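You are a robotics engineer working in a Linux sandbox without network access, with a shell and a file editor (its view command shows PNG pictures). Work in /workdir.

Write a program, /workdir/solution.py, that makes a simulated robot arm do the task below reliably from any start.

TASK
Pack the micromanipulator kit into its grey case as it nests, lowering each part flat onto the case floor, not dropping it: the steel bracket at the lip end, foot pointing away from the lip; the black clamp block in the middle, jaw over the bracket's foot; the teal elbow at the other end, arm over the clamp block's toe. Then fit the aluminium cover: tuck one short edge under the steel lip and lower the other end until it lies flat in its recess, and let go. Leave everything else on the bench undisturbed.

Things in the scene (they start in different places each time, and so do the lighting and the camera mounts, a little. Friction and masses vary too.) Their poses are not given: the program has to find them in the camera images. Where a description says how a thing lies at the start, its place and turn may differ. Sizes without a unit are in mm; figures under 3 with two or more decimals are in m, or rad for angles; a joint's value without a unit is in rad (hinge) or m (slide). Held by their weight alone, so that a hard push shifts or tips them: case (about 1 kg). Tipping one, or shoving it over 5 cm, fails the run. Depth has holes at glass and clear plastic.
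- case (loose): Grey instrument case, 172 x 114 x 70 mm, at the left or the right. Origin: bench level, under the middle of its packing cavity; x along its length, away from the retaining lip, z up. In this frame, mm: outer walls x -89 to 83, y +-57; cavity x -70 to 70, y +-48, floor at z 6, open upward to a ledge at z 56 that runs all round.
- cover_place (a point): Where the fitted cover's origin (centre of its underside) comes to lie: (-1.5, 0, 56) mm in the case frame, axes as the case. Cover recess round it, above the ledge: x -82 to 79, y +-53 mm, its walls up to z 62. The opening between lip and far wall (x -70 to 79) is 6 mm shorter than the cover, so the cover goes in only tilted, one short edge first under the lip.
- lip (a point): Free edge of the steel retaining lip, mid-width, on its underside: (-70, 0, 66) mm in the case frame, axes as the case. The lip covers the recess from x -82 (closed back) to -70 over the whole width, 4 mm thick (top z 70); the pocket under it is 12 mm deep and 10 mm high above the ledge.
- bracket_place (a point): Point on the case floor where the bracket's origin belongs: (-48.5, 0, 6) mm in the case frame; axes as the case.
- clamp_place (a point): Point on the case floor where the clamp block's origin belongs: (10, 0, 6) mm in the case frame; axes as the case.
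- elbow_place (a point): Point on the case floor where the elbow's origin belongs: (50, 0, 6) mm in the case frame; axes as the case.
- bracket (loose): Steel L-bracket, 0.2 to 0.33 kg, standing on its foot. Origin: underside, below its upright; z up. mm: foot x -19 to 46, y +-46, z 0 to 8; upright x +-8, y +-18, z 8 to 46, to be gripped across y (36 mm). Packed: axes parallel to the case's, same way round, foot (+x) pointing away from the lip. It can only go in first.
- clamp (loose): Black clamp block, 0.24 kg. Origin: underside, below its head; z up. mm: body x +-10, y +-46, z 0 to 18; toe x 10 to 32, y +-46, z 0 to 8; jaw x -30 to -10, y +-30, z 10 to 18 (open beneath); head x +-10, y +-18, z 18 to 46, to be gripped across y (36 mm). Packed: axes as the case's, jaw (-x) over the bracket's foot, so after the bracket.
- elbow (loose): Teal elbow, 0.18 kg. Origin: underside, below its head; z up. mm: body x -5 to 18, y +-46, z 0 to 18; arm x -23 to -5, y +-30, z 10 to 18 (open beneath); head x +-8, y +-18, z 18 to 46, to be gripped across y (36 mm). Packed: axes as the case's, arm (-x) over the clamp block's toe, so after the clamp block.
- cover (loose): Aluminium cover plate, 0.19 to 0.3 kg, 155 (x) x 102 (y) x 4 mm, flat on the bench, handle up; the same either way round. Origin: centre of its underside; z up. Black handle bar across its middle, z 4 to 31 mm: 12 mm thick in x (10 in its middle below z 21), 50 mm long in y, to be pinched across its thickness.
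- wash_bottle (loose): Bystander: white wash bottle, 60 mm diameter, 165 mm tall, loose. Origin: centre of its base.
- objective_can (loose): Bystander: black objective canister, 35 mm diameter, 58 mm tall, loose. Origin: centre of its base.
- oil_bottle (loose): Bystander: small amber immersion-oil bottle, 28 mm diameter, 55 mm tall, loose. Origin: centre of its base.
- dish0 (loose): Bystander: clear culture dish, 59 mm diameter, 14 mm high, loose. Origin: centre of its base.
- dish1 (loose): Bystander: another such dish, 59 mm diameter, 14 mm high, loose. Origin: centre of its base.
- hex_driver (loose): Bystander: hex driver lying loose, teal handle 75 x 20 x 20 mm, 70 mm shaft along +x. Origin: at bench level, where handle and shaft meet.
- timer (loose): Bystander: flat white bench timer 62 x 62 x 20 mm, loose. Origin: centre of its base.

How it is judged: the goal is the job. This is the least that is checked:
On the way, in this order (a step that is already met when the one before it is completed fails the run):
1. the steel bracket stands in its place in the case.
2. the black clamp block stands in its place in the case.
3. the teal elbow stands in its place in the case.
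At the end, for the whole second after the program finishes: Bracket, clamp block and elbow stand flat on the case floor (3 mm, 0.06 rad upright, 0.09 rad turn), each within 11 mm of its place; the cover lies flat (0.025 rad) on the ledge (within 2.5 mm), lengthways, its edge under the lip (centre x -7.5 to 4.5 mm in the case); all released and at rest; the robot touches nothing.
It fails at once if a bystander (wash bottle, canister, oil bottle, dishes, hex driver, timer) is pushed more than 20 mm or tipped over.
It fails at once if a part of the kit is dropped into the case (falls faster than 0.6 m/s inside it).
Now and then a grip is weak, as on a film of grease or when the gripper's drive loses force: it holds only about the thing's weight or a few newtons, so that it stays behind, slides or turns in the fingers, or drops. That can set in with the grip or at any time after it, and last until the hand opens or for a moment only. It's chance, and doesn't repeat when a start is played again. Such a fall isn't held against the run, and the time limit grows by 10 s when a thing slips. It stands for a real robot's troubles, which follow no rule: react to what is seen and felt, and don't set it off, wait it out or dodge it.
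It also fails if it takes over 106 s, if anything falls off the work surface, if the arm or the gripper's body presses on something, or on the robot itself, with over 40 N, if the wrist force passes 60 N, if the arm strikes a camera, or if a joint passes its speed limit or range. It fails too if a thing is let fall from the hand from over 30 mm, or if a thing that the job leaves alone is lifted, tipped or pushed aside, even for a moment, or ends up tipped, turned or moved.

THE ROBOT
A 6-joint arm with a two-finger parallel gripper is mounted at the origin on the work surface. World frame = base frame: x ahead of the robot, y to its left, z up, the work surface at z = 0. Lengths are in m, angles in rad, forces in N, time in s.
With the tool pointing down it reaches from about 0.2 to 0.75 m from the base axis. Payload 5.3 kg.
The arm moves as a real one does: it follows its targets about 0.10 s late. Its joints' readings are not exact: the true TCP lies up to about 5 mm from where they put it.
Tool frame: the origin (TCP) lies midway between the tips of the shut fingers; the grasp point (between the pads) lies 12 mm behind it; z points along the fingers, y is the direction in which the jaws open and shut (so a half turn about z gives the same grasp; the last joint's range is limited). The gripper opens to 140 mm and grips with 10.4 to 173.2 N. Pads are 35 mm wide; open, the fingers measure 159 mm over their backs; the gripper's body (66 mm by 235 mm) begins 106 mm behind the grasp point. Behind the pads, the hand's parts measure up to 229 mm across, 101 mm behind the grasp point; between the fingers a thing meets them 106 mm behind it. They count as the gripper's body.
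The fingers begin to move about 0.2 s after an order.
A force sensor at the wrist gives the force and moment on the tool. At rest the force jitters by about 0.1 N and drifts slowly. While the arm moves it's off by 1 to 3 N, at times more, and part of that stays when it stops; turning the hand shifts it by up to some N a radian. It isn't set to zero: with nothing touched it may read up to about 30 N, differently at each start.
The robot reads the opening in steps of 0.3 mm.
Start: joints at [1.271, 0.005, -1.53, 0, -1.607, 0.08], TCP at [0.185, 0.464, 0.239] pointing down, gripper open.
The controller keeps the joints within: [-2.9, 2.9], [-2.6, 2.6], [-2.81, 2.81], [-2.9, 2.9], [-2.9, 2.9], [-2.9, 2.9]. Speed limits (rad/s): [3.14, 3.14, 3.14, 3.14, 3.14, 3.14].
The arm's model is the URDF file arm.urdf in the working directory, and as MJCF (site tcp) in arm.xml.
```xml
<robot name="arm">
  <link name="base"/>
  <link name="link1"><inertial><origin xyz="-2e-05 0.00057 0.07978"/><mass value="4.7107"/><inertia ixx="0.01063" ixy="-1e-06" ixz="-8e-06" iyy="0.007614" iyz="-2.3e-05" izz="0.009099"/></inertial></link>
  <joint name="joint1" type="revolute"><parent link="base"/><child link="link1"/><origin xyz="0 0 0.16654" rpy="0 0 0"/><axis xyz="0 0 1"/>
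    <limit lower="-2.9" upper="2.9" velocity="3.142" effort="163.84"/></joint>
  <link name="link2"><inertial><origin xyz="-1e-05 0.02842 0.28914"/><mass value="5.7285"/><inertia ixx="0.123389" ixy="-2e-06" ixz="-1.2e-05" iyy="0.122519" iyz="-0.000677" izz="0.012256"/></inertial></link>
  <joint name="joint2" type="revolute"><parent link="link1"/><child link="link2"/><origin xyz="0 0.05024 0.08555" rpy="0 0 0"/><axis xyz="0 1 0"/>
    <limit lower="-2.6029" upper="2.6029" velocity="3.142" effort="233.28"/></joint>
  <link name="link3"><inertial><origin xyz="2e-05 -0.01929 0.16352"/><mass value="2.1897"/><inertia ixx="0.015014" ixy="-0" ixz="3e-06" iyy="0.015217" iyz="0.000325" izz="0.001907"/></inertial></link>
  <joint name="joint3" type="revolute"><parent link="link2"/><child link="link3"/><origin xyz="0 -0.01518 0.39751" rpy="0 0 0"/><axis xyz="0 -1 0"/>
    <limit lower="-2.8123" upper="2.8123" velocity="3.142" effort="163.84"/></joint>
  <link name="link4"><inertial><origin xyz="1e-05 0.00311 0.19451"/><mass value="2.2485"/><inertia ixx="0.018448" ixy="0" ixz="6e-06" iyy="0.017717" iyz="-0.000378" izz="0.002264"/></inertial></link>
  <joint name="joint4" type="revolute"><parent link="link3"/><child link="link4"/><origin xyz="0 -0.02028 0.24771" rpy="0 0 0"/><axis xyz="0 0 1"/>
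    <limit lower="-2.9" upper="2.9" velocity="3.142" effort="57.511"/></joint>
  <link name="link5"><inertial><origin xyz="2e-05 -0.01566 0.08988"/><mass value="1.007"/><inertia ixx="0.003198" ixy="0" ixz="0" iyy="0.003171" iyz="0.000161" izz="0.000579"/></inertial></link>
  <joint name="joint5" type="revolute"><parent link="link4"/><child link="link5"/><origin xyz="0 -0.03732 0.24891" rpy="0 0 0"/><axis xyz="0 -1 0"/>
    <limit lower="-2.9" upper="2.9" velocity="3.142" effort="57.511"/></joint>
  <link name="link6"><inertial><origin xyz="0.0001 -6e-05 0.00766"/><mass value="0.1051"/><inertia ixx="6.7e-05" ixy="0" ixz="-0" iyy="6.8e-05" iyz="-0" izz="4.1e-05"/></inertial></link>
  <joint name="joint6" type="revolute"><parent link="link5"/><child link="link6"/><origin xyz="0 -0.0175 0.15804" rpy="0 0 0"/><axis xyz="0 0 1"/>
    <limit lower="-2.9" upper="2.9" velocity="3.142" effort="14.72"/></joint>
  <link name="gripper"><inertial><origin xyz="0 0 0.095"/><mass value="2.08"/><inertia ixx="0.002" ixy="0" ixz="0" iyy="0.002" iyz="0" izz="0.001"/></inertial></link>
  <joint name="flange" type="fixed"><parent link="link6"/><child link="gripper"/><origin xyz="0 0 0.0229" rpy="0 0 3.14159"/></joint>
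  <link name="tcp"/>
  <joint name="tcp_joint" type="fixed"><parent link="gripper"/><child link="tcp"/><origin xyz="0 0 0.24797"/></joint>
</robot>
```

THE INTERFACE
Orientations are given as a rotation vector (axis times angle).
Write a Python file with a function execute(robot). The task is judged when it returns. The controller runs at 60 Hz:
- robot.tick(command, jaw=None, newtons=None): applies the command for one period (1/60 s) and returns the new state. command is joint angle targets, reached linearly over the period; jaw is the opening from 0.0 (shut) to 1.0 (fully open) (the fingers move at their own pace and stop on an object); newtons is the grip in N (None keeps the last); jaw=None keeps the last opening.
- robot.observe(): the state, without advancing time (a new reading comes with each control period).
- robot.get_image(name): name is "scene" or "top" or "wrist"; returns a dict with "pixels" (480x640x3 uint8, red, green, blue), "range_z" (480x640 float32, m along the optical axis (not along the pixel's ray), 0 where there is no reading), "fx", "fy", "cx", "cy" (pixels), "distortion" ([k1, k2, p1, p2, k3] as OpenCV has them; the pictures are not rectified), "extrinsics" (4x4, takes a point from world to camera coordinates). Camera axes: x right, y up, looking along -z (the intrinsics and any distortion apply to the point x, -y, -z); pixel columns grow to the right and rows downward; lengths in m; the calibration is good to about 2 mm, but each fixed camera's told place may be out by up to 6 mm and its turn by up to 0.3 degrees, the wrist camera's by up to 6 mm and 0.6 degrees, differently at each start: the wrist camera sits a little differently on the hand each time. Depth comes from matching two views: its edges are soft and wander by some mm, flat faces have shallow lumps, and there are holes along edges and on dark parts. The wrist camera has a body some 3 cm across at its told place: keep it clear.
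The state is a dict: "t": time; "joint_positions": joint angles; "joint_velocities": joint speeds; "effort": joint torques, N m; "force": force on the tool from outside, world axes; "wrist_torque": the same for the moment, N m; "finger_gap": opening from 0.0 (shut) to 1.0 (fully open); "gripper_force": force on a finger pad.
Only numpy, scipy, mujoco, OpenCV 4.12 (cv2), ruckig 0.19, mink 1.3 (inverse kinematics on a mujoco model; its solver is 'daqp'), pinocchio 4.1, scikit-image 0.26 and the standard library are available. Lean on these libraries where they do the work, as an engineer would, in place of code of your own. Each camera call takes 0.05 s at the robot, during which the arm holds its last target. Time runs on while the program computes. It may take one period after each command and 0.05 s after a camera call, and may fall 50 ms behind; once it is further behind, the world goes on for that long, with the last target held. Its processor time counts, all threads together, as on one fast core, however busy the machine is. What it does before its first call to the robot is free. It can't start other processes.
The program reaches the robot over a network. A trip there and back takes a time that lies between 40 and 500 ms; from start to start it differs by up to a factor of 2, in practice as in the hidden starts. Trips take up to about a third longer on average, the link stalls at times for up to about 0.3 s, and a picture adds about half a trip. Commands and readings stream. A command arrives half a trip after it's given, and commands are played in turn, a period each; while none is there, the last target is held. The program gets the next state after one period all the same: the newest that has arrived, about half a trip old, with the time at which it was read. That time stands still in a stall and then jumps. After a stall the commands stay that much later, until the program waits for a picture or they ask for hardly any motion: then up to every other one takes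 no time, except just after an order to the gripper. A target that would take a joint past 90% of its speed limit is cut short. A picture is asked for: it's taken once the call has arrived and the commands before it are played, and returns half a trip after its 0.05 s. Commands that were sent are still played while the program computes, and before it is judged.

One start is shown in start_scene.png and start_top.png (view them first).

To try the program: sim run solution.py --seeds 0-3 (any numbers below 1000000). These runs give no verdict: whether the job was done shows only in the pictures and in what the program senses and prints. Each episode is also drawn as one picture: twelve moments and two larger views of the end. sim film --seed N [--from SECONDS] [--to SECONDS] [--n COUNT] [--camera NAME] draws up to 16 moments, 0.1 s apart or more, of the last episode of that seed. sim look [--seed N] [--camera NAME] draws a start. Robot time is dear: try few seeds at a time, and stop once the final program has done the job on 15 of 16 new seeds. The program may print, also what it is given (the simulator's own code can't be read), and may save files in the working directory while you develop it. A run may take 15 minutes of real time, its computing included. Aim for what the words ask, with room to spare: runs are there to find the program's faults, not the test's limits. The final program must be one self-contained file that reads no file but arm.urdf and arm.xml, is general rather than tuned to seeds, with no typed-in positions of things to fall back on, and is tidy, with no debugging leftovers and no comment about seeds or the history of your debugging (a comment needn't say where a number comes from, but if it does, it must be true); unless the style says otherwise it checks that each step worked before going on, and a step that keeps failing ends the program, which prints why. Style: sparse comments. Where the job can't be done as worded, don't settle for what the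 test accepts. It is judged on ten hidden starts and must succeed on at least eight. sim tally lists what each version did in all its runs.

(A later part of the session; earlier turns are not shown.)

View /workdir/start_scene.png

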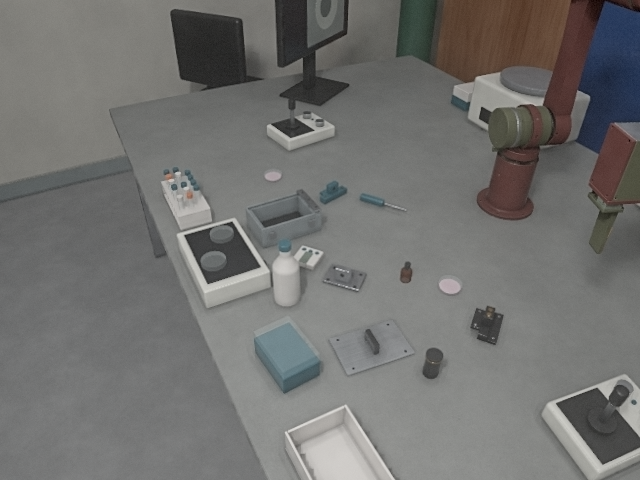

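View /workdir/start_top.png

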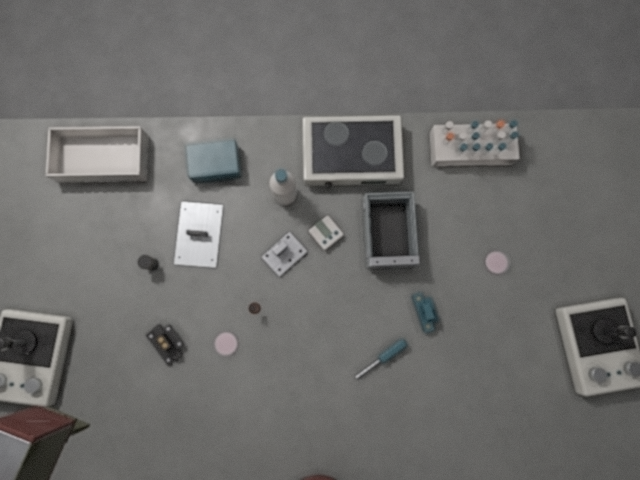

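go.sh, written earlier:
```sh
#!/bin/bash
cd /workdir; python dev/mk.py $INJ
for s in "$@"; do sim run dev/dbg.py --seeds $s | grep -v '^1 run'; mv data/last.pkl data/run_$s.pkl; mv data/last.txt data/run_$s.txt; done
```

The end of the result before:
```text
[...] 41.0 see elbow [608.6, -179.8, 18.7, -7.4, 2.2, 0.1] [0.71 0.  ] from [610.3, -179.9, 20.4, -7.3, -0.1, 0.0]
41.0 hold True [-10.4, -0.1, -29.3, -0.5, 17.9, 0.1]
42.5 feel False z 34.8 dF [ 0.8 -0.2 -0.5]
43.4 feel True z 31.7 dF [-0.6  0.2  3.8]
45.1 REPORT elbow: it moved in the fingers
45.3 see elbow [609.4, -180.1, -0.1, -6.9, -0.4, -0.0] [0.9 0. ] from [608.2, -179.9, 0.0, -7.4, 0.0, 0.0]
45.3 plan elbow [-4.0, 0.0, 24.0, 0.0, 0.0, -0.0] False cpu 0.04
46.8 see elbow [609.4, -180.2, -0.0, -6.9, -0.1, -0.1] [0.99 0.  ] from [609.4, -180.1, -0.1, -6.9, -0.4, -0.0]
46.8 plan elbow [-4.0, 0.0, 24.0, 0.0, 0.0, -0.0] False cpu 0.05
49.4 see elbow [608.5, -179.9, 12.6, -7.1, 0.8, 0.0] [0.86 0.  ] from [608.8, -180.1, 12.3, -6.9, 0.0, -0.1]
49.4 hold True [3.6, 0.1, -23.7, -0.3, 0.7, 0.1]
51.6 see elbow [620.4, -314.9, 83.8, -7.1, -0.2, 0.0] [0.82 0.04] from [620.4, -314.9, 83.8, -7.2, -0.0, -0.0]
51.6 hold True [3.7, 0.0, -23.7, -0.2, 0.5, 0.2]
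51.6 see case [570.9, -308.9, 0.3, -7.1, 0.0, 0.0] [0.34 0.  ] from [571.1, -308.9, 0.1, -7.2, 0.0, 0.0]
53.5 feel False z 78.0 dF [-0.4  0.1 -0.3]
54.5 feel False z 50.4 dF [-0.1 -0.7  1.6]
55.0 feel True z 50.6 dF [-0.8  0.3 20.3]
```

```bash
cd /workdir; PYTHONPATH=dev python - <<'E'
from ed import Ed
with Ed() as rep:
    rep("""        self.kit[name] = tool @ self.held
        self.let_go(name)
""","""        self.kit[name] = tool @ self.held
        self.arm.move((raised(self.arm.commanded, 8 * MM), 0.06))
        self.let_go(name)
""")
s=open('dev/mk.py').read()
s=s.replace("robot.observe()['t'],im))","robot.observe()['t'],dict(im,range_z=im['range_z'].astype(np.float16),pixels=im['pixels'][::2,::2].copy())))")
open('dev/mk.py','w').write(s)
s=open('dev/lk.py').read().replace("im['pixels'][...,::-1]","cv2.resize(im['pixels'],(640,480))[...,::-1]")
open('dev/lk.py','w').write(s)
E
(cat dev/inj_base.py; echo "DROPS=[('cover','insert',15),('cover','insert',150)]") > dev/inj.py; INJ=dev/inj.py dev/go.sh 4; grep -A90 'plan cover' data/run_4.txt | grep -v 'see.*None'; cat > dev/pk.py <<'E'
from util import *
import sys
L=pickle.load(open(f'data/run_{sys.argv[1]}.pkl','rb')); F=np.array([t[1]['force'] for t in L['ticks']]); T=np.array([t[1]['t'] for t in L['ticks']])
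from scipy.ndimage import median_filter
d=np.linalg.norm(F-median_filter(F,(241,1)),axis=1); print('peak',d.max().round(1),'at',T[d.argmax()], sorted(set(T[d>16].round(0))))
E
python dev/pk.py 4
```

```text
seed 4: ran (100.04 s, 2.14 s of it while the program computed)
  peaks (forces smoothed over 0.04 s; joint_speed as a share of its limit): {'wrist_N': 46.08, 'joint_speed': 0.61}
  printed:
      16.5 s  bracket: in place at (-48.5, 0.5, 5.6) mm in the case, turn 0.009, tilt 0.004
      31.3 s  clamp: in place at (10.2, 1.1, 5.8) mm in the case, turn 0.002, tilt 0.006
      46.4 s  elbow: in place at (49.5, 0.7, 5.9) mm in the case, turn 0.002, tilt 0.003
    inject ('cover', 'insert', 15) 54.4583
      55.6 s  cover: met resistance, backing out
      63.4 s  cover: it moved in the fingers
    inject ('cover', 'insert', 150) 72.3667
      73.7 s  cover: met resistance, backing out
      82.8 s  cover: it moved in the fingers
      98.3 s  cover: in place at (-1.3, 0.6, 56.0) mm in the case, turn 0.008, tilt 0.001
seed 4 drawn, picture: /workdir/pics/film_34_4.png
46.4 plan cover [0.0, 0.0, 10.0, 90.0, 0.0, -0.0] False cpu 0.03
48.2 see cover [484.6, -167.4, 0.1, 32.1, -0.0, -0.0] [0.87 0.  ] from [484.7, -165.4, -0.0, 30.2, 0.0, 0.0]
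48.2 plan cover [0.0, 0.0, 10.0, 90.0, 0.0, -0.0] False cpu 0.03
51.1 see cover [483.9, -167.1, 13.0, 32.3, -0.2, -0.0] [0.77 0.  ] from [484.1, -166.9, 12.8, 32.0, -0.0, 0.1]
51.1 hold True [0.0, 0.3, -9.8, -89.8, -0.2, -0.1]
53.9 see cover [603.3, 218.3, 90.8, -19.0, -4.8, 0.2] [0.75 0.02] from [603.3, 218.2, 90.8, -19.0, -5.0, 0.0]
53.9 hold True [0.1, 0.4, -9.8, -89.8, 0.1, 0.1]
53.9 see case [590.6, 223.5, 0.1, -19.0, 0.0, 0.0] [0.29 0.  ] from [590.5, 222.6, 0.1, -19.0, 0.0, 0.0]
55.6 feel True z 84.0 dF [-11.4  -1.2  46. ]
55.6 REPORT cover: met resistance, backing out
57.0 see cover [604.3, 219.2, 78.8, -18.8, -2.8, 0.1] [0.77 0.02] from [604.2, 219.8, 93.6, -18.9, -5.2, 0.1]
57.0 hold False [-0.4, 1.5, -24.6, -89.7, 2.5, 0.1]
59.5 see cover [470.0, 40.6, 19.7, -18.8, -0.1, 0.1] [0.78 0.  ] from [470.0, 40.6, 19.7, -18.9, 0.0, 0.1]
59.5 hold True [-0.4, 1.5, -24.6, -89.6, 2.4, 0.0]
60.8 feel False z 27.7 dF [-0.3  0.2 -0.4]
61.7 feel True z 24.7 dF [-2.1 -0.6  8.8]
63.4 REPORT cover: it moved in the fingers
63.6 see cover [470.5, 40.0, 0.1, -19.0, -0.0, 0.0] [0.9 0. ] from [470.0, 40.0, 0.0, -18.9, 0.0, 0.0]
63.6 plan cover [0.0, 0.0, 10.0, 90.0, 0.0, -0.0] False cpu 0.03
64.6 see cover [470.4, 40.2, 0.1, -19.2, 0.0, 0.0] [0.87 0.  ] from [470.5, 40.0, 0.1, -19.0, -0.0, 0.0]
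64.6 plan cover [0.0, 0.0, 10.0, 90.0, 0.0, -0.0] False cpu 0.03
67.3 see cover [469.3, 40.1, 13.0, -18.9, 0.1, 0.0] [0.77 0.  ] from [469.8, 40.3, 12.6, -19.2, 0.1, 0.0]
67.3 hold True [-0.4, 0.4, -9.7, -89.7, -0.0, 0.0]
69.6 see cover [603.8, 219.4, 91.0, -19.0, -5.0, 0.0] [0.75 0.02] from [603.7, 219.3, 91.1, -19.0, -5.0, 0.1]
69.6 hold True [-0.2, 0.3, -9.7, -89.8, 0.0, -0.0]
69.6 see case [590.6, 223.4, 0.1, -18.9, 0.0, 0.0] [0.29 0.  ] from [590.6, 223.5, 0.1, -19.0, 0.0, 0.0]
71.1 feel False z 75.5 dF [-0.5 -0.5  0.1]
72.6 feel False z 74.5 dF [-0.2  0.4  0.3]
73.7 feel True z 74.8 dF [-2.1 -0.7 12.6]
73.7 REPORT cover: met resistance, backing out
76.2 see cover [607.0, 217.9, 84.5, -18.9, -8.4, 0.2] [0.78 0.02] from [604.7, 218.7, 94.1, -18.9, -5.2, 0.1]
76.2 hold False [-0.3, -1.2, -19.4, -89.8, -3.2, 0.1]
78.7 see cover [470.1, 40.1, 19.7, -18.9, -0.1, -0.0] [0.8 0. ] from [470.1, 40.2, 19.7, -18.9, -0.0, 0.0]
78.7 hold True [-0.4, -1.2, -19.4, -89.7, -3.3, 0.0]
80.2 feel False z 22.6 dF [-0.3  0.7 -0.1]
81.0 feel True z 19.5 dF [-1.1 -0.2  7. ]
82.8 REPORT cover: it moved in the fingers
83.0 see cover [470.1, 39.5, 0.1, -18.8, 0.0, -0.0] [0.9 0. ] from [470.0, 39.9, 0.0, -18.8, 0.0, 0.0]
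83.0 plan cover [0.0, 0.0, 10.0, 90.0, 0.0, -0.0] False cpu 0.03
84.0 see cover [470.1, 39.5, 0.1, -19.1, 0.0, 0.0] [0.87 0.  ] from [470.1, 39.5, 0.1, -18.8, 0.0, -0.0]
84.0 plan cover [0.0, 0.0, 10.0, 90.0, 0.0, -0.0] False cpu 0.03
86.7 see cover [469.4, 39.4, 13.2, -18.9, 0.1, 0.0] [0.77 0.  ] from [469.7, 39.1, 12.9, -19.1, 0.1, -0.1]
86.7 hold True [0.2, 0.4, -9.7, -89.8, 0.0, 0.1]
89.1 see cover [603.6, 219.8, 91.1, -18.9, -5.0, 0.1] [0.75 0.02] from [603.5, 219.7, 91.1, -18.9, -5.0, 0.1]
89.1 hold True [0.4, 0.4, -9.8, -89.8, 0.1, 0.1]
89.1 see case [599.7, 220.4, 0.2, -19.0, 0.0, 0.0] [0.26 0.  ] from [590.6, 223.4, 0.1, -18.9, 0.0, 0.0]
90.3 see cover [613.0, 216.5, 88.9, -19.0, -5.1, 0.1] [0.75 0.02] from [613.1, 216.5, 88.9, -19.0, -5.1, 0.1]
90.3 hold True [0.3, 0.4, -9.7, -89.8, 0.1, 0.1]
90.3 see case [599.6, 220.3, 0.1, -18.9, 0.0, 0.0] [0.3 0. ] from [599.7, 220.4, 0.2, -19.0, 0.0, 0.0]
92.2 feel False z 75.6 dF [ 0.5 -0.2 -0.5]
93.6 feel False z 74.6 dF [0.2 0.1 0.2]
95.2 feel False z 67.9 dF [-0.2 -0.6  0.4]
96.6 feel True z 65.9 dF [-1.2 -0.1 11.2]
98.3 see case [599.8, 220.3, 0.2, -19.0, 0.0, 0.0] [0.31 0.  ] from [599.6, 220.3, 0.1, -18.9, 0.0, 0.0]
98.3 see cover [598.8, 221.3, 56.2, -18.5, 0.0, 0.1] [0.78 0.  ] from [598.2, 220.8, 56.1, -18.9, 0.0, 0.0]
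98.3 REPORT cover: in place at (-1.3, 0.6, 56.0) mm in the case, turn 0.008, tilt 0.001
peak 49.8 at 55.3917 [np.float64(55.0), np.float64(56.0)]
```

```bash
cd /workdir; PYTHONPATH=dev python - <<'E'
from ed import Ed
with Ed() as rep:
    rep("GRIP_FORCE = 22.0","GRIP_FORCE, OPEN_FORCE = 15.0, 40.0  # A light grip gives way before the wrist is overloaded.")
    rep("jaw=self.jaw, newtons=GRIP_FORCE)","jaw=self.jaw, newtons=OPEN_FORCE if self.jaw else GRIP_FORCE)")
    a=rep.t.index("    def insert("); b=rep.t.index("    def pack(")
    rep.t=rep.t[:a]+'''    def insert(self, name):
        arm = self.arm
        for _ in range(3):
            (start, _), *legs, (place, _) = self.route(name)
            if self.tucked(name):
                legs[0] = tilted_cover(self.cover_edge()[0], LEDGE + 2 * MM), 0.015
            else:
                self.line_up(name, start)
            zero = arm.force()
            if not any(arm.feel(self.tool_for(T), speed, zero, JAM_FORCE) for T, speed in legs):
                self.touch_down(self.tool_for(place), zero)
                self.kit[name] = self.goal(name)
                return self.let_go(name)
            if arm.lost_at is not None:
                self.lose(name)
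            self.report(f"{name}: met resistance")
            arm.move((raised(arm.commanded, MM), 0.02))
            steady = self.check_hold(name)
            self.see_case()
            self.kit[name] = self.tool @ self.held
            if self.in_place(name):
                return self.let_go(name)
            if not self.tucked(name):
                arm.fine_move(raised(arm.commanded, HOVER - self.kit[name][2, 3] + 5 * MM), 0.05)
                if not steady:
                    self.start_over(name, self.rest_for(name))
        raise Failure(f"the {name} keeps catching on the way in")

'''+rep.t[b:]
    rep("""        \"\"\"The thing's way into the case as (pose, speed) in the case's frame, and its place.\"\"\"
""","""        \"\"\"The thing's way from above the case to its place, as (pose, speed) in the case's frame.\"\"\"
""")
    rep("(tilted_cover(inside, low, 0.0), 0.015)], place","(tilted_cover(inside, low, 0.0), 0.015), (place, None)]")
    rep("""        return [(raised(place, z - FLOOR), speed) for z, speed in zip(heights, (0.04, 0.035, 0.045, 0.03))], place""",
        """        return [(raised(place, z - FLOOR), speed) for z, speed in zip(heights, (None, 0.035, 0.045, 0.03, None))]""")
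    rep("FLOOR + 3 * MM)\n","FLOOR + 3 * MM, FLOOR)\n")
    rep("(tilted_cover(outside, HOVER), 0.04)","(tilted_cover(outside, HOVER), None)")
    rep("""                self.set_down(name, self.rest_for(name))
                raise Mishap("it moved in the fingers")
""","""                self.start_over(name, self.rest_for(name))
""")
    rep("""            self.set_down(name, None if on_bench else self.rest_for(name))
            raise Mishap("it moved in the fingers")
""","""            self.start_over(name, None if on_bench else self.rest_for(name))
""")
    rep("""    def route(""","""    def start_over(self, name, stop):
        self.set_down(name, stop)
        raise Mishap("it moved in the fingers")

    def route(""")
    rep("""            self.arm.unstick(self.tool_for(start))
            self.arm.move((self.tool_for(start), 0.04))
""","""            self.arm.fine_move(self.tool_for(start), 0.04)
""")
    rep("""        clear = raised(self.arm.commanded, max(0.105 - self.arm.commanded[2, 3], 0.03))
        self.arm.unstick(clear)
        self.arm.move((clear, 0.14))
""","""        self.arm.fine_move(raised(self.arm.commanded, max(0.105 - self.arm.commanded[2, 3], 0.03)), 0.14)
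""")
    rep("""    def feel(self""","""    def fine_move(self, T, speed, stop=lambda: False):
        self.unstick(T)
        return self.move((T, speed), stop=stop)

    def feel(self""")
    rep("""        self.unstick(T)
        if self.move((T, speed), stop=stop) or self.wait(1.5, lambda: stop() or self.arrived()) and stop():
""","""        if self.fine_move(T, speed, stop) or (self.wait(1.5, lambda: stop() or self.arrived()) and stop()):
""")
    rep("""    def tucked(self, name):
        \"\"\"Whether this is the cover, lying with its edge already under the lip.\"\"\"
        x, y, z = apply(inv(self.kit["case"]) @ self.kit[name], np.array([COVER_EDGE, 0, 0]))
        return name == "cover" and -0.085 < x < -0.068 and abs(y) < 0.005 and abs(z - LEDGE) < 0.005
""","""    def cover_edge(self):
        return apply(inv(self.kit["case"]) @ self.kit["cover"], np.array([COVER_EDGE, 0, 0]))

    def tucked(self, name):
        \"\"\"Whether this is the cover, with its edge already under the lip.\"\"\"
        x, y, z = self.cover_edge() / MM
        return name == "cover" and -85 < x < -68 and abs(y) < 7 and 51 < z < 64
""")
    rep("""            self.check_hold(name)
            return None
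""","""            self.check_hold(name)
            self.see_case()
            return None
""")
E
(cat dev/inj_base.py; echo "DROPS=[('cover','insert',15),('cover','insert',105)]") > dev/inj.py; INJ=dev/inj.py dev/go.sh 17; grep -A90 'plan cover' data/run_17.txt | grep -v 'see.*None'; grep hold data/run_17.txt | head -6
(cat dev/inj_base.py; echo "DROPS=[('bracket','insert',110),('clamp','insert',140),('elbow','insert',85)]") > dev/inj.py; INJ=dev/inj.py dev/go.sh 18; grep -v 'see.*None\|see case\|plan' data/run_18.txt
```

```text
seed 17: ran (89.92 s, 1.55 s of it while the program computed)
  peaks (forces smoothed over 0.04 s; joint_speed as a share of its limit): {'wrist_N': 31.09, 'joint_speed': 0.64}
  printed:
      18.4 s  bracket: in place at (-47.9, 0.4, 5.8) mm in the case, turn 0.003, tilt 0.001
      33.8 s  clamp: in place at (11.5, 0.7, 5.9) mm in the case, turn -0.001, tilt 0.002
      49.7 s  elbow: in place at (50.2, 0.6, 6.1) mm in the case, turn 0.010, tilt 0.005
    inject ('cover', 'insert', 15) 61.8
      62.9 s  cover: met resistance
    inject ('cover', 'insert', 105) 63.3
      71.2 s  cover: it moved in the fingers
      85.5 s  cover: in place at (-1.1, 0.3, 56.2) mm in the case, turn 0.004, tilt 0.001
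seed 17 drawn, picture: /workdir/pics/film_35_17.png
49.7 plan cover [0.0, 0.0, 10.0, -90.0, 0.0, -0.0] False cpu 0.03
54.0 see cover [633.0, -213.6, 0.0, 80.5, -0.0, -0.1] [0.87 0.  ] from [635.2, -211.0, 0.0, 80.2, 0.0, 0.0]
54.0 plan cover [0.0, 0.0, 10.0, -90.0, 0.0, -0.0] False cpu 0.04
56.9 see cover [632.1, -213.3, 12.5, 80.1, -0.1, 0.0] [0.79 0.  ] from [632.5, -213.4, 12.5, 80.5, -0.0, 0.0]
56.9 hold True [-0.4, 0.1, -10.0, 89.6, -0.0, 0.0]
61.2 see cover [595.1, 228.9, 88.4, -6.5, -4.9, 0.3] [0.76 0.02] from [595.1, 229.1, 88.4, -6.4, -5.0, 0.0]
61.2 hold True [-0.2, 0.2, -10.0, 89.6, 0.1, 0.3]
61.2 see case [581.9, 230.2, -0.3, -6.4, 0.0, 0.0] [0.27 0.01] from [581.7, 230.5, -0.2, -6.4, 0.0, 0.0]
62.9 feel True z 82.6 dF [-6.8 -1.4 32.6]
62.9 REPORT cover: met resistance
63.5 see cover [597.0, 229.5, 59.0, -6.3, -2.5, -0.1] [0.81 0.01] from [597.3, 229.4, 71.7, -6.4, -5.3, 0.1]
63.5 hold False [-0.3, -1.4, -22.6, 89.7, 2.9, 0.1]
63.5 see case [581.7, 230.2, -0.2, -6.3, 0.0, 0.0] [0.31 0.  ] from [581.9, 230.2, -0.3, -6.4, 0.0, 0.0]
66.9 see cover [450.2, 60.0, 18.2, -6.4, -0.4, 0.0] [0.81 0.01] from [450.0, 60.6, 19.7, -6.3, -0.0, 0.1]
66.9 hold True [0.3, -1.3, -24.2, 89.6, 2.5, 0.1]
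68.2 feel False z 27.8 dF [ 0.3  0.2 -0.4]
68.8 feel False z 24.1 dF [ 0.  -0.1 -0.1]
69.5 feel True z 24.2 dF [-2.2 -0.5 11.8]
71.2 REPORT cover: it moved in the fingers
71.5 see cover [451.1, 59.2, 0.0, -6.3, -0.0, -0.1] [0.9 0. ] from [450.2, 59.3, 0.0, -6.4, 0.0, 0.0]
71.5 plan cover [0.0, 0.0, 10.0, -90.0, 0.0, -0.0] False cpu 0.03
72.5 see cover [451.3, 59.1, 0.0, -6.5, -0.0, -0.1] [0.88 0.  ] from [451.1, 59.2, 0.0, -6.3, -0.0, -0.1]
72.5 plan cover [0.0, 0.0, 10.0, -90.0, 0.0, -0.0] False cpu 0.03
75.2 see cover [450.8, 59.1, 13.1, -6.9, 0.0, -0.1] [0.8 0. ] from [450.7, 59.2, 13.2, -6.6, 0.1, -0.0]
75.2 hold True [0.1, 0.1, -10.1, 89.7, -0.1, -0.0]
77.6 see cover [595.7, 228.9, 90.3, -6.5, -5.0, 0.1] [0.78 0.02] from [595.5, 229.0, 90.3, -6.4, -5.1, 0.1]
77.6 hold True [0.1, 0.2, -10.1, 89.6, 0.0, -0.0]
77.6 see case [581.9, 230.3, -0.3, -6.4, 0.0, 0.0] [0.27 0.  ] from [581.7, 230.2, -0.2, -6.3, 0.0, 0.0]
79.3 feel False z 75.5 dF [-0.   0.2 -0.2]
80.7 feel False z 74.5 dF [ 0.1  0.4 -0.2]
82.4 feel False z 67.8 dF [ 0.2  0.2 -0.2]
83.7 feel True z 65.8 dF [-1.4  0.  10.2]
85.5 see case [581.6, 230.1, -0.3, -6.4, 0.0, 0.0] [0.3  0.01] from [581.9, 230.3, -0.3, -6.4, 0.0, 0.0]
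85.5 see cover [580.5, 230.6, 55.9, -6.2, 0.0, -0.0] [0.78 0.  ] from [580.4, 230.4, 55.7, -6.4, 0.0, 0.0]
85.5 REPORT cover: in place at (-1.1, 0.3, 56.2) mm in the case, turn 0.004, tilt 0.001
8.2 hold True [-2.0, 0.0, -24.1, -0.2, 0.0, 0.0]
10.6 hold True [-2.0, 0.1, -24.1, -0.2, -0.1, 0.1]
22.9 hold True [-0.2, -0.0, -23.9, -0.2, 0.4, -0.0]
25.5 hold True [-0.2, -0.0, -24.0, -0.2, 0.3, 0.1]
38.8 hold True [-4.2, -0.1, -24.0, -180.0, -0.2, 0.2]
43.0 hold True [-4.1, -0.1, -24.0, -179.9, -0.2, 0.4]
seed 18: ran (88.34 s, 1.62 s of it while the program computed)
  peaks (forces smoothed over 0.04 s; joint_speed as a share of its limit): {'wrist_N': 50.79, 'joint_speed': 0.61}
  printed:
    inject ('bracket', 'insert', 110) 15.0083
      18.0 s  bracket: it slipped out of the fingers
      20.6 s  bracket: in place at (-51.2, -1.9, 5.7) mm in the case, turn -0.007, tilt 0.001
    inject ('clamp', 'insert', 140) 30.125
      31.4 s  clamp: met resistance
      38.2 s  clamp: it slipped out of the fingers
      52.6 s  clamp: in place at (8.8, 0.1, 5.7) mm in the case, turn -0.004, tilt 0.002
    inject ('elbow', 'insert', 85) 61.9917
      64.9 s  elbow: it slipped out of the fingers
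      67.5 s  elbow: in place at (49.8, -1.9, 6.0) mm in the case, turn 0.011, tilt 0.003
      84.0 s  cover: in place at (-0.8, -0.5, 56.1) mm in the case, turn 0.001, tilt 0.001
seed 18 drawn, picture: /workdir/pics/film_36_18.png
6.0 see bracket [400.8, 500.4, 0.1, -100.3, -0.1, -0.1] [0.96 0.  ] from [397.4, 498.6, 0.0, -100.6, 0.0, 0.0]
8.7 see bracket [399.8, 499.7, 12.4, -100.5, 0.0, -0.2] [0.69 0.  ] from [400.2, 500.0, 12.3, -100.3, -0.1, -0.2]
8.7 hold True [1.6, 0.3, -23.9, 179.8, 0.2, 0.0]
12.9 see bracket [424.3, -211.6, 83.3, 11.2, -0.5, 0.2] [0.66 0.04] from [424.3, -211.8, 83.2, 11.2, -0.1, -0.0]
12.9 hold True [1.6, 0.1, -23.8, 179.7, -0.3, 0.2]
14.6 feel False z 78.1 dF [-0.3  0.7 -0.6]
15.7 feel False z 50.2 dF [0.2 0.3 2. ]
16.0 feel True z 50.4 dF [-1.   3.6 21.1]
18.0 REPORT bracket: it slipped out of the fingers
20.6 see clamp [370.6, -366.5, 0.0, 20.7, -0.0, 0.3] [0.92 0.01] from [372.0, -366.2, 0.0, 20.4, 0.0, 0.0]
20.6 search [421.5, -215.2, 6.1, 11.1, -0.0, 0.0] cpu 0.65
20.6 REPORT bracket: in place at (-51.2, -1.9, 5.7) mm in the case, turn -0.007, tilt 0.001
22.5 see clamp [370.4, -366.1, 0.1, 20.4, 0.3, -0.0] [0.96 0.  ] from [370.6, -366.5, 0.0, 20.7, -0.0, 0.3]
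25.2 see clamp [369.5, -365.5, 13.0, 20.2, 0.6, 0.1] [0.8  0.01] from [369.9, -365.7, 12.7, 20.4, 0.3, 0.1]
25.2 hold True [-0.3, 0.3, -23.7, -0.2, 0.2, 0.0]
27.5 see clamp [479.6, -202.4, 83.8, 11.6, -0.1, -0.0] [0.73 0.05] from [479.6, -202.2, 83.8, 11.5, -0.0, -0.1]
27.5 hold True [-0.4, 0.1, -23.7, -0.1, 0.2, 0.1]
29.4 feel False z 78.1 dF [ 0.1 -0.4 -0.5]
30.5 feel False z 50.4 dF [-0.2 -0.2 -0.6]
31.4 feel True z 50.4 dF [-11.3   3.8  51.6]
31.4 REPORT clamp: met resistance
31.9 see clamp [482.2, -201.8, 6.0, 11.9, 0.0, -0.0] [0.83 0.  ] from [481.2, -202.0, 18.4, 11.5, -0.3, -0.2]
31.9 hold False [0.6, 0.1, -44.1, 0.3, 0.5, 0.3]
38.2 REPORT clamp: it slipped out of the fingers
38.4 see clamp [481.9, -202.5, 5.9, 12.0, -0.1, -0.0] [0.81 0.  ] from [482.0, -201.7, 6.4, 11.9, 0.1, 0.0]
39.8 see clamp [481.8, -202.1, 6.0, 12.1, -0.0, -0.0] [0.95 0.  ] from [481.9, -202.5, 5.9, 12.0, -0.1, -0.0]
44.2 feel False z 104.0 dF [ 0.3 -1.4 -2.8]
44.5 see clamp [481.7, -201.9, 80.3, 11.9, 0.4, 0.0] [0.77 0.03] from [481.9, -201.9, 80.1, 12.1, -0.0, -0.0]
44.5 hold True [-0.2, 0.1, -23.7, -0.2, 0.4, 0.0]
45.6 see clamp [479.1, -200.5, 83.7, 12.0, -0.1, -0.0] [0.75 0.05] from [479.1, -200.6, 83.7, 11.7, -0.0, -0.0]
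45.6 hold True [-0.2, 0.1, -23.8, -0.0, 0.4, 0.0]
47.5 feel False z 78.2 dF [ 0.3 -0.2 -0.3]
48.5 feel False z 50.4 dF [ 0.1  0.2 -0.7]
49.7 feel False z 33.2 dF [-0.1 -0.6  0.7]
50.6 feel True z 30.0 dF [-1.1  0.7  7.1]
52.6 see clamp [479.7, -200.7, 6.0, 11.2, 0.1, 0.0] [0.94 0.  ] from [479.4, -200.9, 6.4, 11.4, 0.0, 0.0]
52.6 REPORT clamp: in place at (8.8, 0.1, 5.7) mm in the case, turn -0.004, tilt 0.002
54.5 see elbow [601.3, 10.5, 0.1, 138.6, -0.5, -0.0] [0.96 0.  ] from [601.3, 8.6, 0.0, 140.6, 0.0, 0.0]
57.2 see elbow [600.4, 10.6, 12.9, 138.8, -1.0, 0.3] [0.68 0.02] from [600.8, 10.4, 12.6, 138.6, -0.5, 0.0]
57.2 hold True [-4.5, -0.1, -23.6, -179.8, -0.5, 0.3]
60.3 see elbow [519.2, -192.8, 85.1, 11.3, 0.2, 0.1] [0.68 0.03] from [519.5, -192.7, 85.2, 11.4, -0.3, -0.1]
60.3 hold True [-4.1, -0.1, -23.7, -179.9, -0.0, 0.5]
61.9 feel False z 78.0 dF [0.2 0.5 0.3]
63.2 feel True z 55.8 dF [-1.5  7.5 18.3]
64.9 REPORT elbow: it slipped out of the fingers
67.5 search [520.9, -195.3, 6.0, 12.0, -0.2, -0.0] cpu 0.55
67.5 REPORT elbow: in place at (49.8, -1.9, 6.0) mm in the case, turn 0.011, tilt 0.003
70.0 see cover [452.8, 263.4, 0.1, 12.9, 0.0, 0.0] [0.9 0. ] from [450.7, 262.0, 0.0, 12.3, 0.0, 0.0]
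72.9 see cover [451.9, 262.8, 13.0, 12.6, 0.1, 0.1] [0.82 0.  ] from [452.2, 263.2, 12.7, 12.9, 0.1, 0.0]
72.9 hold True [-0.3, 0.4, -9.8, -90.3, -0.0, 0.1]
75.9 see cover [485.4, -201.1, 90.2, 11.4, -5.2, -0.3] [0.79 0.03] from [485.3, -201.2, 90.2, 11.4, -5.1, -0.1]
75.9 hold True [-0.2, 0.3, -9.7, -90.3, -0.2, -0.1]
77.5 feel False z 75.5 dF [ 0.3 -0.1 -0.3]
79.0 feel False z 74.5 dF [-0.1  0.1  0.2]
80.6 feel False z 67.8 dF [-0.1  0.3  0.3]
82.3 feel True z 65.9 dF [1.6 0.3 9.7]
84.0 see cover [470.2, -203.6, 56.1, 11.4, 0.0, 0.0] [0.8 0. ] from [469.3, -203.3, 56.0, 11.3, 0.0, 0.0]
84.0 REPORT cover: in place at (-0.8, -0.5, 56.1) mm in the case, turn 0.001, tilt 0.001
```

```bash
cd /workdir; python dev/tr.py 18 29.9 32 3; echo;  python dev/tr.py 18 15.0 16.2 3
```

```text
29.92 [ 479.2 -200.9   58.2] [ 479.2 -201.1   70.3] [ -6.3 -10.9  -1.8] [-0.   0.7  4.1] 35.8 15.0
29.98 [ 479.2 -200.9   55.9] [ 479.1 -201.1   67.6] [ -4.9 -11.2  -1.5] [-0.1  0.7  4.1] 35.8 15.0
30.02 [ 479.2 -200.9   53.7] [ 479.1 -201.    65.3] [ -4.5 -11.5  -2. ] [-0.1  0.6  4.2] 35.8 15.0
30.07 [ 479.2 -200.9   51.6] [ 479.1 -201.    63.4] [ -5.4 -11.5  -1. ] [0.  0.7 4.2] 35.8 15.0
30.12 [ 479.2 -200.9   50. ] [ 479.1 -201.    60.7] [ -5.6 -10.8  -1.8] [-0.   0.8  4.2] 35.8 15.0
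30.17 [ 479.2 -200.9   49.1] [ 479.1 -201.    58.8] [ -5.  -11.1  -2.1] [-0.1  0.6  4.3] 35.8 15.0
30.23 [ 479.2 -200.9   48.9] [ 479.1 -201.    56.2] [ -5.3 -10.9  -1. ] [0.  0.6 4.2] 35.8 15.0
30.27 [ 479.2 -200.9   48.9] [ 479.1 -201.    54. ] [ -5.  -10.4  -2.1] [-0.1  0.6  4.2] 35.8 15.0
30.32 [ 479.2 -200.9   48.9] [ 479.1 -201.    52.3] [ -5.5 -10.4  -1.9] [0.2 0.6 4.1] 35.8 40.0
30.38 [ 479.2 -200.9   48.9] [ 479.  -201.    50.3] [ -6.1 -10.6  -1.5] [-0.1  0.7  4.2] 35.8 40.0
30.41 [ 479.2 -200.9   48.9] [ 479.  -201.    49.6] [ -6.  -10.8  -2.2] [-0.   0.6  4.2] 35.8 40.0
30.41 [ 479.2 -200.9   48.9] [ 479.  -201.    49.6] [ -6.  -10.8  -2.2] [-0.   0.6  4.2] 35.8 40.0
30.52 [ 479.2 -200.9   48.9] [ 479.1 -201.    48.9] [ -5.8 -11.7   1.4] [-0.4  0.5  4.1] 37.2 0.0
30.58 [ 479.2 -200.9   48.9] [ 479.2 -201.1   48.8] [ -5.2 -11.3   1.2] [-0.1  0.2  4.3] 38.6 0.0
30.61 [ 479.2 -200.9   48.9] [ 479.1 -201.1   48.8] [ -5.9 -11.1   0.4] [-0.1  0.9  4.2] 38.8 0.0
30.68 [ 479.2 -200.9   48.8] [ 479.1 -201.1   48.8] [ -5.7 -11.    0.5] [0.  0.8 4.1] 38.8 0.0
30.73 [ 479.2 -200.9   48.3] [ 479.1 -201.1   48.8] [ -5.7 -10.9   0.6] [-0.1  0.7  4.1] 39.1 0.0
30.77 [ 479.2 -200.9   47.4] [ 479.1 -201.1   48.8] [ -5.7 -10.9   0.7] [-0.   0.6  4.1] 39.1 0.0
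30.82 [ 479.2 -200.9   46.1] [ 479.1 -201.1   48.8] [ -5.7 -11.1   1. ] [-0.1  0.5  4.2] 39.1 0.0
30.88 [ 479.2 -200.9   44.6] [ 479.1 -201.1   48.8] [ -5.7 -11.3   1. ] [-0.   0.6  4.2] 39.1 0.0
30.93 [ 479.2 -200.9   43.1] [ 479.1 -201.1   48.8] [ -5.6 -11.2   1. ] [-0.1  0.5  4.3] 39.1 0.0
30.98 [ 479.2 -200.9   41.6] [ 479.1 -201.1   48.9] [ -7.1 -11.4   9. ] [-0.9  2.6  4.3] 32.8 12.7
31.02 [ 479.2 -200.9   41.7] [ 479.2 -201.1   49. ] [ -7.7 -10.7  13.6] [1.1 6.1 4.4] 32.3 12.3
31.07 [ 479.2 -200.9   42.3] [ 479.3 -201.1   48.9] [-10.1  -9.8  15.5] [ 3.9 11.3  4.4] 32.3 13.1
31.12 [ 479.2 -200.9   43.7] [ 479.8 -201.3   48.8] [-11.  -9.  24.] [ 6.4 14.7  4.5] 32.3 16.9
31.16 [ 479.2 -201.    45.5] [ 480.1 -201.4   48.7] [-12.9  -8.1  31.2] [ 8.3 18.9  4.6] 32.3 20.0
31.23 [ 479.1 -201.    47.2] [ 480.6 -201.6   48.6] [-15.3  -7.1  44.4] [12.  26.4  4.7] 32.3 26.1
31.27 [ 479.1 -201.1   48.4] [ 481.1 -201.8   48.5] [-16.9  -6.8  50.7] [13.6 30.   4.8] 32.3 29.1
31.32 [ 479.1 -201.1   48.8] [ 481.4 -201.9   48.5] [-16.8  -7.2  50.4] [13.1 29.6  4.9] 32.3 28.9
31.36 [ 479.1 -201.1   48.9] [ 481.4 -201.9   48.5] [-16.7  -7.1  50.4] [13.  29.4  4.7] 32.3 28.9
31.43 [ 479.1 -201.1   48.9] [ 481.4 -201.9   48.5] [-16.8  -7.1  50.4] [13.  29.5  4.8] 32.3 29.0
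31.48 [ 479.1 -201.1   49.1] [ 481.4 -201.9   48.5] [-16.7  -7.1  50.6] [13.  29.5  4.9] 32.3 29.0
31.52 [ 479.1 -201.1   49.4] [ 481.4 -201.9   48.5] [-16.8  -7.   50.6] [13.  29.6  4.7] 32.3 29.0
31.57 [ 479.1 -201.1   49.7] [ 481.4 -201.9   48.5] [-14.1  -8.1  47.8] [ 9.7 22.1  4.6] 32.3 27.8
31.62 [ 479.1 -201.1   49.9] [ 481.4 -201.9   48.6] [-12.7  -8.8  42.8] [ 7.8 19.1  4.6] 32.3 25.3
31.68 [ 479.1 -201.1   49.9] [ 481.4 -201.9   48.6] [-12.   -9.2  41.6] [ 6.9 17.3  4.6] 32.3 24.9
31.73 [ 479.1 -201.1   49.9] [ 481.4 -201.9   48.6] [-11.4  -9.6  39.7] [ 5.8 15.4  4.5] 32.3 24.0
31.77 [ 479.1 -201.1   49.9] [ 481.3 -201.9   48.6] [-10.5  -9.9  37.2] [ 4.5 13.1  4.6] 32.3 22.9
31.82 [ 479.1 -201.1   49.9] [ 481.3 -201.9   48.6] [ -9.9 -10.3  35. ] [ 3.3 11.1  4.5] 32.3 21.9
31.88 [ 479.1 -201.1   49.9] [ 481.3 -201.9   48.7] [ -9.5 -10.5  34.3] [ 2.8 10.1  4.6] 32.3 21.5
31.92 [ 479.1 -201.1   49.9] [ 481.3 -201.9   48.7] [ -9.3 -10.5  34.1] [2.7 9.7 4.6] 32.3 21.5

15.04 [ 424.7 -211.5   62.8] [ 425.  -211.6   73.9] [ -5.5 -14.9  -1.8] [-0.4  0.1 -5. ] 35.8 15.0
15.08 [ 424.7 -211.5   60.6] [ 424.9 -211.5   72.4] [ -5.2 -14.7  -0.9] [-0.6  0.1 -5. ] 35.8 15.0
15.14 [ 424.7 -211.5   58.3] [ 424.8 -211.5   69.9] [ -4.9 -13.9  -1.8] [-0.4  0.1 -4.9] 35.8 15.0
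15.18 [ 424.7 -211.5   56.1] [ 424.8 -211.5   68. ] [ -4.3 -14.7  -2.5] [-0.7  0.1 -4.8] 35.8 39.8
15.23 [ 424.7 -211.5   53.8] [ 424.7 -211.4   65.7] [ -5.5 -14.5  -1.6] [-0.5  0.2 -4.9] 35.8 40.0
15.29 [ 424.7 -211.5   51.7] [ 424.7 -211.4   63.2] [ -5.3 -13.9  -2.1] [-0.5  0.2 -4.9] 35.8 40.0
15.34 [ 424.7 -211.5   50.1] [ 424.7 -211.4   61.1] [ -5.5 -14.2  -1.9] [-0.4  0.2 -5. ] 35.8 40.0
15.39 [ 424.7 -211.5   49.1] [ 424.7 -211.4   59. ] [ -6.1 -14.5   0.1] [-0.2  0.4 -4.9] 36.6 0.0
15.44 [ 424.7 -211.5   48.8] [ 424.9 -211.5   57. ] [ -5.4 -14.2   1.7] [-0.4 -0.1 -4.9] 38.3 0.0
15.5 [ 424.7 -211.5   48.8] [ 425.1 -211.5   54.5] [ -5.9 -13.6   1. ] [-0.6 -0.2 -5. ] 38.8 0.0
15.54 [ 424.7 -211.5   48.8] [ 425.  -211.5   52.7] [ -5.4 -13.7   0.7] [-0.5 -0.  -5. ] 38.8 0.0
15.59 [ 424.7 -211.5   48.8] [ 424.9 -211.5   50.9] [ -5.1 -14.2  -0.1] [-0.5 -0.1 -4.9] 39.1 0.0
15.64 [ 424.7 -211.5   48.8] [ 424.8 -211.5   49.7] [ -5.2 -13.7  -0.3] [-0.4  0.  -4.9] 39.1 0.0
15.68 [ 424.7 -211.5   48.8] [ 424.8 -211.4   49.1] [ -5.  -14.    0.3] [-0.5 -0.1 -4.9] 39.1 0.0
15.74 [ 424.7 -211.5   48.8] [ 424.8 -211.4   48.9] [ -5.1 -14.    1. ] [-0.4 -0.1 -5. ] 39.1 0.0
15.79 [ 424.7 -211.5   48.5] [ 424.9 -211.5   48.9] [ -4.7 -17.1   0.9] [-5.7 -0.5 -4.9] 34.2 3.6
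15.84 [ 424.8 -211.5   48.3] [ 424.9 -211.6   49. ] [ -6.  -10.9  18.9] [ 8.2  2.3 -5.1] 32.0 14.9
15.88 [ 424.8 -211.5   48.5] [ 425.  -211.6   49. ] [ -6.3 -10.7  19.3] [ 9.   3.4 -5. ] 32.0 14.8
15.93 [ 424.9 -211.5   48.8] [ 425.  -211.6   49.1] [ -6.2 -10.7  19.4] [ 9.1  3.4 -5.1] 32.0 14.8
15.99 [ 424.9 -211.5   49. ] [ 424.9 -211.6   49. ] [ -6.2 -10.7  19.3] [ 9.1  3.3 -5.1] 32.0 14.8
16.03 [ 424.9 -211.5   49. ] [ 425.  -211.6   49.1] [ -6.2 -10.7  19.3] [ 8.9  3.3 -5. ] 32.0 14.8
16.09 [ 424.9 -211.5   49.2] [ 424.9 -211.6   49. ] [ -6.2 -10.7  19.3] [ 8.9  3.3 -5. ] 32.0 14.8
16.14 [ 424.9 -211.5   50. ] [ 425.  -211.6   49. ] [ -6.2 -10.7  19.4] [ 8.9  3.3 -5.1] 32.0 14.8
16.19 [ 424.9 -211.5   51.7] [ 424.9 -211.6   49. ] [ -6.2 -10.7  19.3] [ 8.9  3.3 -5. ] 32.0 14.8
```

```bash
cd /workdir; PYTHONPATH=dev python - <<'E'
from ed import Ed
with Ed() as rep:
    rep("self.gap < self.holding - 4 * MM:","self.gap < self.holding - 2 * MM:")
    rep("if self.arm.lost_at is not None or self.arm.gap < HOLD[name][0] - 4 * MM:","if self.arm.lost_at is not None:")
    rep("""        tool = self.arm.reported if self.arm.lost_at is None else self.arm.lost_at
        self.kit[name] = tool @ self.held
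""","""        self.kit[name] = self.arm.lost_at @ self.held
""")
    rep("        return abs(self.gap - width) < 3.5 * MM","        return -2 * MM < self.gap - width < 3.5 * MM")
    rep("""        self.look()
        if self.arm.lost_at""","""        self.look()
        self.arm.tick()
        if self.arm.lost_at""")
    a=rep.t.index("        # Pause just past"); b=rep.t.index("    def tool_for")
    rep.t=rep.t[:a]+'''        # Pause just past the ledge, and where fingertips, then pads, would meet the head of a fallen part.
        head = FLOOR + SHAPES[name].high[2] - inv(self.held)[2, 3]
        stops = ((HOVER, None), (LEDGE - 2 * MM, 0.035), (head - 2 * MM, 0.045), (head - 4.5 * MM, 0.02),
                 (FLOOR + 3 * MM, 0.03), (FLOOR, None))
        return [(raised(place, z - FLOOR), speed) for z, speed in stops]

'''+rep.t[b:]
E
cat > dev/inj.py <<'E'

_i=Arm.__init__
def _init(s,r):
    _i(s,r); s.limits=s.limits.copy()
_jf=Arm.joints_for
def _j(s,T):
    q=_jf(s,T); return None if q is None or abs(q[5])>2.1 else q
Arm.joints_for=_j
E
INJ=dev/inj.py dev/go.sh 2; grep -v 'see.*None\|see case\|feel' data/run_2.txt | head -40
cat > dev/inj.py <<'E'

_pack=Packer.pack
def _p(s,name):
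    if name=='elbow':
        plan=s.plan
        spot=s.free_spots(name,np.array([.5,0]))[0]
        stop=pose(*spot,.018,-0.3,pitch=np.pi/2)
        s.plan=lambda n:(s.plan_grasp(n,stop),stop)
        s.pick(name); s.set_down(name,stop); s.plan=plan; s.report('laid on side')
    _pack(s,name)
Packer.pack=_p
E
INJ=dev/inj.py dev/go.sh 8;  grep -A70 'plan elbow\|REPORT clamp' data/run_8.txt | grep -v 'see case'
```

```text
seed 2: ran (80.43 s, 2.08 s of it while the program computed)
  peaks (forces smoothed over 0.04 s; joint_speed as a share of its limit): {'wrist_N': 8.37, 'joint_speed': 0.67}
  printed:
      18.5 s  bracket: in place at (-48.9, 0.4, 5.7) mm in the case, turn -0.003, tilt 0.000
      33.8 s  clamp: in place at (10.0, 0.4, 5.8) mm in the case, turn 0.004, tilt 0.001
      44.6 s  elbow: turned on the bench for a better grasp
      59.4 s  elbow: in place at (50.6, -0.4, 6.0) mm in the case, turn 0.002, tilt 0.024
      76.1 s  cover: in place at (-0.7, -0.5, 56.2) mm in the case, turn 0.005, tilt 0.001
seed 2 drawn, picture: /workdir/pics/film_37_2.png
3.6 plan bracket [2.0, 0.0, 24.0, 0.0, 0.0, -0.0] False cpu 0.04
5.9 see bracket [457.4, -427.1, 0.1, -148.3, 0.1, 0.0] [0.98 0.01] from [459.0, -428.3, 0.0, -149.7, 0.0, 0.0]
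5.9 plan bracket [2.0, 0.0, 24.0, 0.0, 0.0, -0.0] False cpu 0.02
8.8 see bracket [457.4, -426.6, 12.7, -148.8, 0.2, -0.1] [0.85 0.01] from [456.9, -426.9, 12.5, -148.4, 0.1, -0.0]
8.8 hold True [-2.6, -0.0, -23.9, -0.4, 0.1, -0.1]
12.0 see bracket [496.9, -173.2, 85.2, -2.4, -0.6, 0.1] [0.81 0.04] from [496.8, -173.3, 85.2, -2.3, -0.3, 0.0]
12.0 hold True [-2.5, 0.1, -23.9, -0.5, -0.2, -0.0]
18.5 see bracket [495.9, -173.0, 6.1, -2.5, 0.0, 0.0] [0.98 0.01] from [496.2, -173.2, 6.5, -2.4, 0.0, 0.0]
18.5 REPORT bracket: in place at (-48.9, 0.4, 5.7) mm in the case, turn -0.003, tilt 0.000
18.5 plan clamp [0.0, 0.0, 24.0, 0.0, 0.0, -0.0] False cpu 0.04
20.6 see clamp [404.5, 379.0, -0.0, 108.7, 0.2, 0.1] [0.97 0.  ] from [403.2, 379.3, 0.0, 110.1, 0.0, 0.0]
20.6 plan clamp [0.0, 0.0, 24.0, 0.0, 0.0, -0.0] False cpu 0.03
23.5 see clamp [403.9, 378.4, 12.8, 109.0, 0.4, 0.0] [0.81 0.01] from [403.9, 378.9, 12.7, 108.7, 0.2, 0.1]
23.5 hold True [-0.4, 0.1, -23.9, 0.2, 0.2, -0.1]
26.8 see clamp [554.5, -176.5, 84.4, -2.5, -0.1, 0.1] [0.78 0.04] from [554.5, -176.2, 84.4, -2.4, -0.0, -0.0]
26.8 hold True [-0.4, -0.1, -23.9, 0.1, 0.1, 0.0]
33.8 see clamp [555.0, -175.2, 5.9, -2.1, -0.1, 0.0] [0.95 0.  ] from [554.8, -175.5, 6.3, -2.3, 0.0, 0.0]
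33.8 REPORT clamp: in place at (10.0, 0.4, 5.8) mm in the case, turn 0.004, tilt 0.001
33.8 plan elbow [0.0, 0.0, 26.4, 180.0, -8.0, -0.0] True cpu 0.24
35.3 see elbow [563.6, 3.5, -0.0, -151.3, -0.3, -0.1] [0.94 0.  ] from [563.6, 4.3, 0.0, -150.9, 0.0, 0.0]
35.3 plan elbow [0.0, 0.0, 26.4, 180.0, -8.0, -0.0] True cpu 0.17
38.2 see elbow [563.1, 3.7, 13.3, -151.6, -0.8, 0.1] [0.75 0.  ] from [563.3, 3.8, 13.1, -151.3, -0.4, -0.1]
38.2 hold True [-3.8, 0.0, -25.9, 179.7, -8.5, 0.3]
40.9 see elbow [570.2, 0.1, 20.4, -105.2, 0.2, 0.3] [0.73 0.02] from [570.2, -0.1, 20.4, -105.5, -0.0, 0.0]
40.9 hold True [-3.6, 0.1, -26.0, 179.9, -8.3, 0.5]
44.6 REPORT elbow: turned on the bench for a better grasp
44.6 plan elbow [-6.0, 0.0, 30.4, -0.0, 8.0, -0.0] False cpu 0.24
47.2 see elbow [570.8, -0.4, -0.1, -104.9, 0.2, 0.0] [0.98 0.  ] from [570.0, 0.2, 0.0, -105.2, 0.0, 0.0]
47.2 plan elbow [-6.0, 0.0, 30.4, -0.0, 8.0, -0.0] False cpu 0.25
50.1 see elbow [570.4, 0.5, 13.1, -105.1, 0.7, -0.1] [0.86 0.01] from [570.3, 0.3, 12.7, -104.9, 0.3, -0.1]
50.1 hold True [9.9, -0.0, -29.0, -0.3, -7.5, 0.0]
53.0 see elbow [594.6, -176.9, 83.5, -2.4, -0.7, 0.1] [0.84 0.05] from [594.4, -177.1, 83.5, -2.3, -0.1, 0.0]
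53.0 hold True [10.1, 0.2, -29.0, -0.4, -8.1, 0.1]
59.4 see elbow [595.6, -177.7, 5.9, -2.0, -1.4, -0.1] [0.42 0.01] from [594.6, -177.0, 6.1, -2.2, 0.0, 0.0]
59.4 REPORT elbow: in place at (50.6, -0.4, 6.0) mm in the case, turn 0.002, tilt 0.024
59.4 plan cover [0.0, 0.0, 10.0, -90.0, 0.0, -0.0] False cpu 0.04
61.3 see cover [635.9, 258.5, 0.0, 43.5, -0.0, -0.0] [0.9 0. ] from [633.7, 258.2, 0.0, 46.1, 0.0, 0.0]
61.3 plan cover [0.0, 0.0, 10.0, -90.0, 0.0, -0.0] False cpu 0.03
64.3 see cover [635.0, 258.4, 11.7, 43.3, 0.0, -0.1] [0.82 0.  ] from [635.1, 258.4, 11.6, 43.6, 0.1, 0.0]
64.3 hold True [0.0, -0.1, -9.8, 89.8, -0.1, -0.1]
seed 8: ran (37.5 s, 1.29 s of it while the program computed)
  peaks (forces smoothed over 0.04 s; joint_speed as a share of its limit): {'wrist_N': 10.2, 'joint_speed': 0.6}
  printed:
      20.4 s  bracket: in place at (-48.7, -0.0, 5.7) mm in the case, turn 0.009, tilt 0.002
      35.7 s  clamp: in place at (10.6, -0.2, 5.9) mm in the case, turn -0.005, tilt 0.001
    Traceback (most recent call last):
      File "/workdir/dev/dbg.py", line 1028, in execute
        _ex(R())
        ~~~^^^^^
      File "/workdir/dev/dbg.py", line 998, in execute
        packer.pack(name)
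        ~~~~~~~~~~~^^^^^^
      File "/workdir/dev/dbg.py", line 1042, in _p
        s.pick(name); s.set_down(name,stop); s.plan=plan; s.report('laid on side')
        ~~~~~~^^^^^^
      File "/workdir/dev/dbg.py", line 836, in pick
        tool = self.kit[name] @ grasp
               ~~~~~~~~~~~~~~~^~~~~~~
    ValueError: matmul: Input operand 1 does not have enough dimensions (has 0, gufunc core with signature (n?,k),(k,m?)->(n?,m?) requires 1)
seed 8 drawn, picture: /workdir/pics/film_38_8.png
35.7 REPORT clamp: in place at (10.6, -0.2, 5.9) mm in the case, turn -0.005, tilt 0.001
```

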